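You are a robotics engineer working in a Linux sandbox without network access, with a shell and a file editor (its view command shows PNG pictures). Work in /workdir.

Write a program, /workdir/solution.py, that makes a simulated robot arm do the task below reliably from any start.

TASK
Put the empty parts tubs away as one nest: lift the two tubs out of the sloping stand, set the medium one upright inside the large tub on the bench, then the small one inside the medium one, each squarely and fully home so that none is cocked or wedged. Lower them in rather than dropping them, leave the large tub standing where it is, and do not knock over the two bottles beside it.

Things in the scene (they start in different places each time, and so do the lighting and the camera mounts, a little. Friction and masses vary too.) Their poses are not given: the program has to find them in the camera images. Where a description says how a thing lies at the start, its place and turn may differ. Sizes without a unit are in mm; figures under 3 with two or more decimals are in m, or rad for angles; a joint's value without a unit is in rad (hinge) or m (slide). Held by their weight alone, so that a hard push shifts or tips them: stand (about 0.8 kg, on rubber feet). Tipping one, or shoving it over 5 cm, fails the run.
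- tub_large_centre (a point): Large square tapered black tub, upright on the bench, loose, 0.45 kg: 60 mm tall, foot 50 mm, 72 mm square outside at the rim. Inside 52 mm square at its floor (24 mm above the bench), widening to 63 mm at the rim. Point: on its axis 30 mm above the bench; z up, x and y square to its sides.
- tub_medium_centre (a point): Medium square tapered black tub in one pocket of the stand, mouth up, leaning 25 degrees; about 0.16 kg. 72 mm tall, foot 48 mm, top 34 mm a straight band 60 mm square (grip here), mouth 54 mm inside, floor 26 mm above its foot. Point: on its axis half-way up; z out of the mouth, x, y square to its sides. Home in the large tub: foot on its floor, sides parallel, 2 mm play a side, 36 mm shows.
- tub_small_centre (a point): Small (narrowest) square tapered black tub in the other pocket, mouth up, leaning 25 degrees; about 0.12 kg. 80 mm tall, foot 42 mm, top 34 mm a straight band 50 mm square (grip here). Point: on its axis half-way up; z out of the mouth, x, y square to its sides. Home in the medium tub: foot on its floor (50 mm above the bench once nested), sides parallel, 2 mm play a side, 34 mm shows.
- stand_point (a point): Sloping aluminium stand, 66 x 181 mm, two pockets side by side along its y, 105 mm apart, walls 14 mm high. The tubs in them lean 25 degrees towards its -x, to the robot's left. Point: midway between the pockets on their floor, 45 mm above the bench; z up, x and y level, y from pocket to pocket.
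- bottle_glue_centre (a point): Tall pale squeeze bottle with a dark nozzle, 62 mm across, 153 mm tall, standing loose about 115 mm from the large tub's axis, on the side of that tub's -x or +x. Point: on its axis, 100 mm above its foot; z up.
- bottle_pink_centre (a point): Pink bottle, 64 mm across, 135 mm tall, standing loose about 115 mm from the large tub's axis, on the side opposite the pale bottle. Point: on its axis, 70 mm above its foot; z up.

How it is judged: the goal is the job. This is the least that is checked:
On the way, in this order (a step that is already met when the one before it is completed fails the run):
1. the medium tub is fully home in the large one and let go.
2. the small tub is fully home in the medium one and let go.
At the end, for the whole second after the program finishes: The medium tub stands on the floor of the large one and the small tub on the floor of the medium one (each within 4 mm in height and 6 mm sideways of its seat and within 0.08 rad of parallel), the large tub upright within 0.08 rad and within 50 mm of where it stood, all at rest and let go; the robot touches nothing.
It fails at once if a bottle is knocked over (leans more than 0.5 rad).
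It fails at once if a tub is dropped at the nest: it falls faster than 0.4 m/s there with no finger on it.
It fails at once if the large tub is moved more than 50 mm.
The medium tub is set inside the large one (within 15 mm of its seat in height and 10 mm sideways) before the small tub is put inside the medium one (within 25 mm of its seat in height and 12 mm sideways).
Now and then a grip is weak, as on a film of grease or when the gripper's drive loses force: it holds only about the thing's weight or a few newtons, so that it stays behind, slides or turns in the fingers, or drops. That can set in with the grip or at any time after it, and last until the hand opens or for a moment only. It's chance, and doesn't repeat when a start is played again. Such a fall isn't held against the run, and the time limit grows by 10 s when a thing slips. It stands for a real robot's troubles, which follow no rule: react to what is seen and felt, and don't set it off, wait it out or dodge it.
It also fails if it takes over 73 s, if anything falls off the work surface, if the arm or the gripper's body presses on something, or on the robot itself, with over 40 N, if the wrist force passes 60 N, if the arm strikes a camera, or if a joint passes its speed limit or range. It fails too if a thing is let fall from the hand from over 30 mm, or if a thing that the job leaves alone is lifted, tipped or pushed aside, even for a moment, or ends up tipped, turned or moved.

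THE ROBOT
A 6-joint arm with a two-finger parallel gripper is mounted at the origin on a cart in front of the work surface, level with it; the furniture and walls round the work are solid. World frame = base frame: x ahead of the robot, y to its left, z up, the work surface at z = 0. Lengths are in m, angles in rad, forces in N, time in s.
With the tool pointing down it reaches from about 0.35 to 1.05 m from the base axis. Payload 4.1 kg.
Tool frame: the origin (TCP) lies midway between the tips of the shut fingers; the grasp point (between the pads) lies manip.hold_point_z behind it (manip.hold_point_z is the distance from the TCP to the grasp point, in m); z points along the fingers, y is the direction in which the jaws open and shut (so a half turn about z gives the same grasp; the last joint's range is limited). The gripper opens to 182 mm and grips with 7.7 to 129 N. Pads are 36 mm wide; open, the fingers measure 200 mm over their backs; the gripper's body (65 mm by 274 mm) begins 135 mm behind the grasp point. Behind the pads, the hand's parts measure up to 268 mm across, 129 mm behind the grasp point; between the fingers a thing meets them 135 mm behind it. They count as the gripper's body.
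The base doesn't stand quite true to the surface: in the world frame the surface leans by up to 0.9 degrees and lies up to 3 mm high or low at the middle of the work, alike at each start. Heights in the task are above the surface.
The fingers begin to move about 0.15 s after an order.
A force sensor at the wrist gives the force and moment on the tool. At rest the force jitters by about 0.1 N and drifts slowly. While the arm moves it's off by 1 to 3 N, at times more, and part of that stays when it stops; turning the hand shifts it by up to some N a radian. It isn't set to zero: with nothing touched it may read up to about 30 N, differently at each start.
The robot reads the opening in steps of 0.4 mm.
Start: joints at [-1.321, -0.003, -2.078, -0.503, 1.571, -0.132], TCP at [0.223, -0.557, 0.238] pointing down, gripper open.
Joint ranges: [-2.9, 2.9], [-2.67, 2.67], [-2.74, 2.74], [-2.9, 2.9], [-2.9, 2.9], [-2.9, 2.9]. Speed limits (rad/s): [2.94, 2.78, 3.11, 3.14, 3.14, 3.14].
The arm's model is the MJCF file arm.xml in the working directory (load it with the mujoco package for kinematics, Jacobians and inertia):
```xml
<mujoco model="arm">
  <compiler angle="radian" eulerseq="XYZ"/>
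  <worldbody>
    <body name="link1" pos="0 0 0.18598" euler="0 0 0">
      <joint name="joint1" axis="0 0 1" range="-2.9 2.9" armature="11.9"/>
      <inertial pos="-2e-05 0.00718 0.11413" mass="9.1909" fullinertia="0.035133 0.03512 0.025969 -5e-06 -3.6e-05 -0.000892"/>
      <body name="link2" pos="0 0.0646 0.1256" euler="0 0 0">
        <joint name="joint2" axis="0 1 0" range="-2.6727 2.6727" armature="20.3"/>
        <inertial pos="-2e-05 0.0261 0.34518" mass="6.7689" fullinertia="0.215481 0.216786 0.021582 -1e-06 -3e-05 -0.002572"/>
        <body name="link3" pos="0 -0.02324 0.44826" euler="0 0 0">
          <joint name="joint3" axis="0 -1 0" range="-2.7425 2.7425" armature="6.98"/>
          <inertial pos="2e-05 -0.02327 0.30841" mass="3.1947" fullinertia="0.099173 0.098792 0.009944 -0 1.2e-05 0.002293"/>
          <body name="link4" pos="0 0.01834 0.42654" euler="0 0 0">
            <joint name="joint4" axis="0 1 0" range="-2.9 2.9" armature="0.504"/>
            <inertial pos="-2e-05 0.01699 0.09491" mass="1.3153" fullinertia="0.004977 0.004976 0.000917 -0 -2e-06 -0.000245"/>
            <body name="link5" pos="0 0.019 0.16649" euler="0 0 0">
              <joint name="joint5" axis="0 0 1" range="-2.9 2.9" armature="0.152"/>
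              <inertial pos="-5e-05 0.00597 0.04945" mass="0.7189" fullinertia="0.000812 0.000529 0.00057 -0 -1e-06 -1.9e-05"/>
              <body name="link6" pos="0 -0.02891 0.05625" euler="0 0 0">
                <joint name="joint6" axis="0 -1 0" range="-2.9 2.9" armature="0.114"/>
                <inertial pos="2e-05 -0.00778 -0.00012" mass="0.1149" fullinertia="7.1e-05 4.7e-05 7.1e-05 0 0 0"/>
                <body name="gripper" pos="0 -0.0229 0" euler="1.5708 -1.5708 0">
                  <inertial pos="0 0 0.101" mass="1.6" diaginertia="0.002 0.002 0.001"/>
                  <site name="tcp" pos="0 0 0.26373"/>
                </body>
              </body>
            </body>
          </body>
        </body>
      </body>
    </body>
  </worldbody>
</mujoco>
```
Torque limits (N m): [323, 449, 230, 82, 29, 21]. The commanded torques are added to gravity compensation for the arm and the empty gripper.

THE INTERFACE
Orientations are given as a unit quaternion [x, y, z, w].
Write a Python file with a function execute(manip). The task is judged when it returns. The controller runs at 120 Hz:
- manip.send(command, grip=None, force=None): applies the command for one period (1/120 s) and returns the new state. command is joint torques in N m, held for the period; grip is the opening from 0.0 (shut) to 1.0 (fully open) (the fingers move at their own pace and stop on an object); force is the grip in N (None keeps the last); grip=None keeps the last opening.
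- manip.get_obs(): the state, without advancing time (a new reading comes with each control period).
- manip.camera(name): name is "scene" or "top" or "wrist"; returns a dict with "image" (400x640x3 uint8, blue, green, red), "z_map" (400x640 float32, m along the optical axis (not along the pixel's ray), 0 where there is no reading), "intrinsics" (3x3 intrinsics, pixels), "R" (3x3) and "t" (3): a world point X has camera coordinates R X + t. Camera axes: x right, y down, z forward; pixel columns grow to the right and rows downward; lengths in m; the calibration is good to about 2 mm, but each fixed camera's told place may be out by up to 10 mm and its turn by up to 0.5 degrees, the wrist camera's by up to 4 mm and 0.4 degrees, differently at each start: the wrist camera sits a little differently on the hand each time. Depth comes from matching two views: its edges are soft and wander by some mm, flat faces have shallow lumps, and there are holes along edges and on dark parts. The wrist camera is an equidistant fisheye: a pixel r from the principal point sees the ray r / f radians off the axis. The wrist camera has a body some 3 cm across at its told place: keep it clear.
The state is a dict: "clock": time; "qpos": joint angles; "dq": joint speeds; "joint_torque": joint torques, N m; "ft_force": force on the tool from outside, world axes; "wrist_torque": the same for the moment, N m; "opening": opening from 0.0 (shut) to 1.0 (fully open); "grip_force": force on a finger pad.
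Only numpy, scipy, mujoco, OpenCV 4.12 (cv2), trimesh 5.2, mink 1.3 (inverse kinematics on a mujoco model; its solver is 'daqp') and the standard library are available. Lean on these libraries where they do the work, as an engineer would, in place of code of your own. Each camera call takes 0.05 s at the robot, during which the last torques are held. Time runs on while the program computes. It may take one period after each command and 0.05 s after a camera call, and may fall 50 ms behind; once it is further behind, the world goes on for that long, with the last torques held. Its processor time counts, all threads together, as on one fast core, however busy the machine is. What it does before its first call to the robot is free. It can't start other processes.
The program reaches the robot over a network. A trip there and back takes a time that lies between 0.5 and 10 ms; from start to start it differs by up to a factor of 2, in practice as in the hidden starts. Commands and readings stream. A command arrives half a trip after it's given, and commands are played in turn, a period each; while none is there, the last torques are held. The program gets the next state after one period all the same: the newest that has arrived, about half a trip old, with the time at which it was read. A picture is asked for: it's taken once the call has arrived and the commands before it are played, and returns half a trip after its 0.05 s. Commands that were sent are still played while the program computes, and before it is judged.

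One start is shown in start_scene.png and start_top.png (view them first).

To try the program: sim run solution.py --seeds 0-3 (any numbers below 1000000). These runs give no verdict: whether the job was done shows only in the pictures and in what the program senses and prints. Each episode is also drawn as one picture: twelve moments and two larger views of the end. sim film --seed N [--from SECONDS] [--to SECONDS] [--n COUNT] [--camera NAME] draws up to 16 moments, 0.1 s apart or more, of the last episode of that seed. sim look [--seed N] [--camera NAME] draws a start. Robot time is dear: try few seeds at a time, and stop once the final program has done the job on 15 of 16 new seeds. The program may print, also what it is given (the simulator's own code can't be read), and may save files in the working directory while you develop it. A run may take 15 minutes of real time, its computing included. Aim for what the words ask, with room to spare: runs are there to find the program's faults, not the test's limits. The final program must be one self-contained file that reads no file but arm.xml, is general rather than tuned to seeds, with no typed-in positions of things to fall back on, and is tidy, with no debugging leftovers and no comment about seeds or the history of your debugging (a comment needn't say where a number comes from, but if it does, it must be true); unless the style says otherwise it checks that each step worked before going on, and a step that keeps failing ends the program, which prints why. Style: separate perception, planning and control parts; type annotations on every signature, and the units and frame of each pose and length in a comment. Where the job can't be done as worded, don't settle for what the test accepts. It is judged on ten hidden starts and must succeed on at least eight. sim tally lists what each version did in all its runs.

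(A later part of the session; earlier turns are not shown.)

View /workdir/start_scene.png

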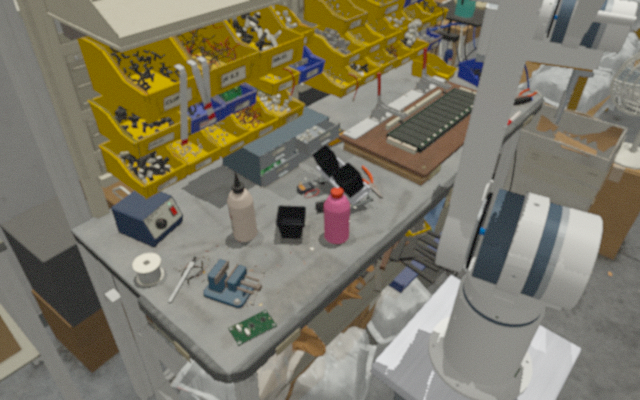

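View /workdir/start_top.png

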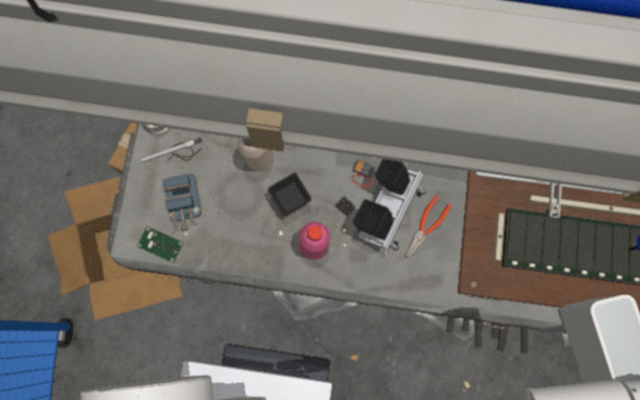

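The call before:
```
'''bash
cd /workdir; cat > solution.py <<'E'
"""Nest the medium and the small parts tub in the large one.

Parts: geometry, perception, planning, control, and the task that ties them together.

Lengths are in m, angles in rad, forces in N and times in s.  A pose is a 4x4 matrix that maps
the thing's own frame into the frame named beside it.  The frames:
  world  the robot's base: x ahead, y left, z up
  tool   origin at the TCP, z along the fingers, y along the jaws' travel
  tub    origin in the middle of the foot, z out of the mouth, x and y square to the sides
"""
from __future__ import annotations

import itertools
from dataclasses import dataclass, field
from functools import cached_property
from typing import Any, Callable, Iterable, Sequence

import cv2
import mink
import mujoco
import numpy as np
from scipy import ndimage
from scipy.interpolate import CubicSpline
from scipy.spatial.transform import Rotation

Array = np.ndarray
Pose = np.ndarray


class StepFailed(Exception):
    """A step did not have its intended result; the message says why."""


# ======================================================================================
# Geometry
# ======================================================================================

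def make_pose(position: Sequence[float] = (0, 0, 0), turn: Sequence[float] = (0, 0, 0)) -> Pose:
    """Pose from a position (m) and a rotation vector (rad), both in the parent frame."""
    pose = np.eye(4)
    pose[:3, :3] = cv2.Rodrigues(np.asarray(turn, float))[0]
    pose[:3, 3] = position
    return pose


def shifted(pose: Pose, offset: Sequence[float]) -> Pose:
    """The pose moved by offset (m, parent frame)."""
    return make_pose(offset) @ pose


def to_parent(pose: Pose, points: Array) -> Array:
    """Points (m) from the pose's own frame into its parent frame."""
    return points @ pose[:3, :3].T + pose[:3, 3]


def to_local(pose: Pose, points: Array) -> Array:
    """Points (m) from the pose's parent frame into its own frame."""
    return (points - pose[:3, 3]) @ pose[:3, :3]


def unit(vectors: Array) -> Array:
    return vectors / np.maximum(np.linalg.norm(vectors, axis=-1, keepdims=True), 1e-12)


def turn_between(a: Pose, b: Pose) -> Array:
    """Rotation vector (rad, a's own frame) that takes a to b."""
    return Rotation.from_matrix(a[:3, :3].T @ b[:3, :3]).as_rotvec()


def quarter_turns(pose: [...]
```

View /workdir/a.png

```text
0.0021959491948782134 133.0
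Traceback (most recent call last):
  File "/workdir/t1.py", line 24, in <module>
    r=S.locate_tubs(f,{});print(i,'time',round(t1-t0,3),round(time.process_time()-t1,3))
  File "/workdir/solution.py", line 492, in locate_tubs
    fit = finder.search(tub, found)
  File "/workdir/solution.py", line 365, in search
    pose = self._step(pose, guess, FREE, [self._depth_terms(tub, pose, points, scale)])
  File "/workdir/solution.py", line 436, in _step
    strayed = np.r_[to_local(guess, pose[:3, 3]), turn_between(guess, pose)]
                                                  ~~~~~~~~~~~~^^^^^^^^^^^^^
  File "/workdir/solution.py", line 67, in turn_between
    return Rotation.from_matrix(a[:3, :3].T @ b[:3, :3]).as_rotvec()
           ~~~~~~~~~~~~~~~~~~~~^^^^^^^^^^^^^^^^^^^^^^^^^
  File "scipy/spatial/transform/_rotation.pyx", line 1143, in scipy.spatial.transform._rotation.Rotation.from_matrix
ValueError: Non-positive determinant (left-handed or null coordinate frame) in rotation matrix 0: [[0. 0. 0.]
 [0. 0. 0.]
 [0. 0. 1.]].
```

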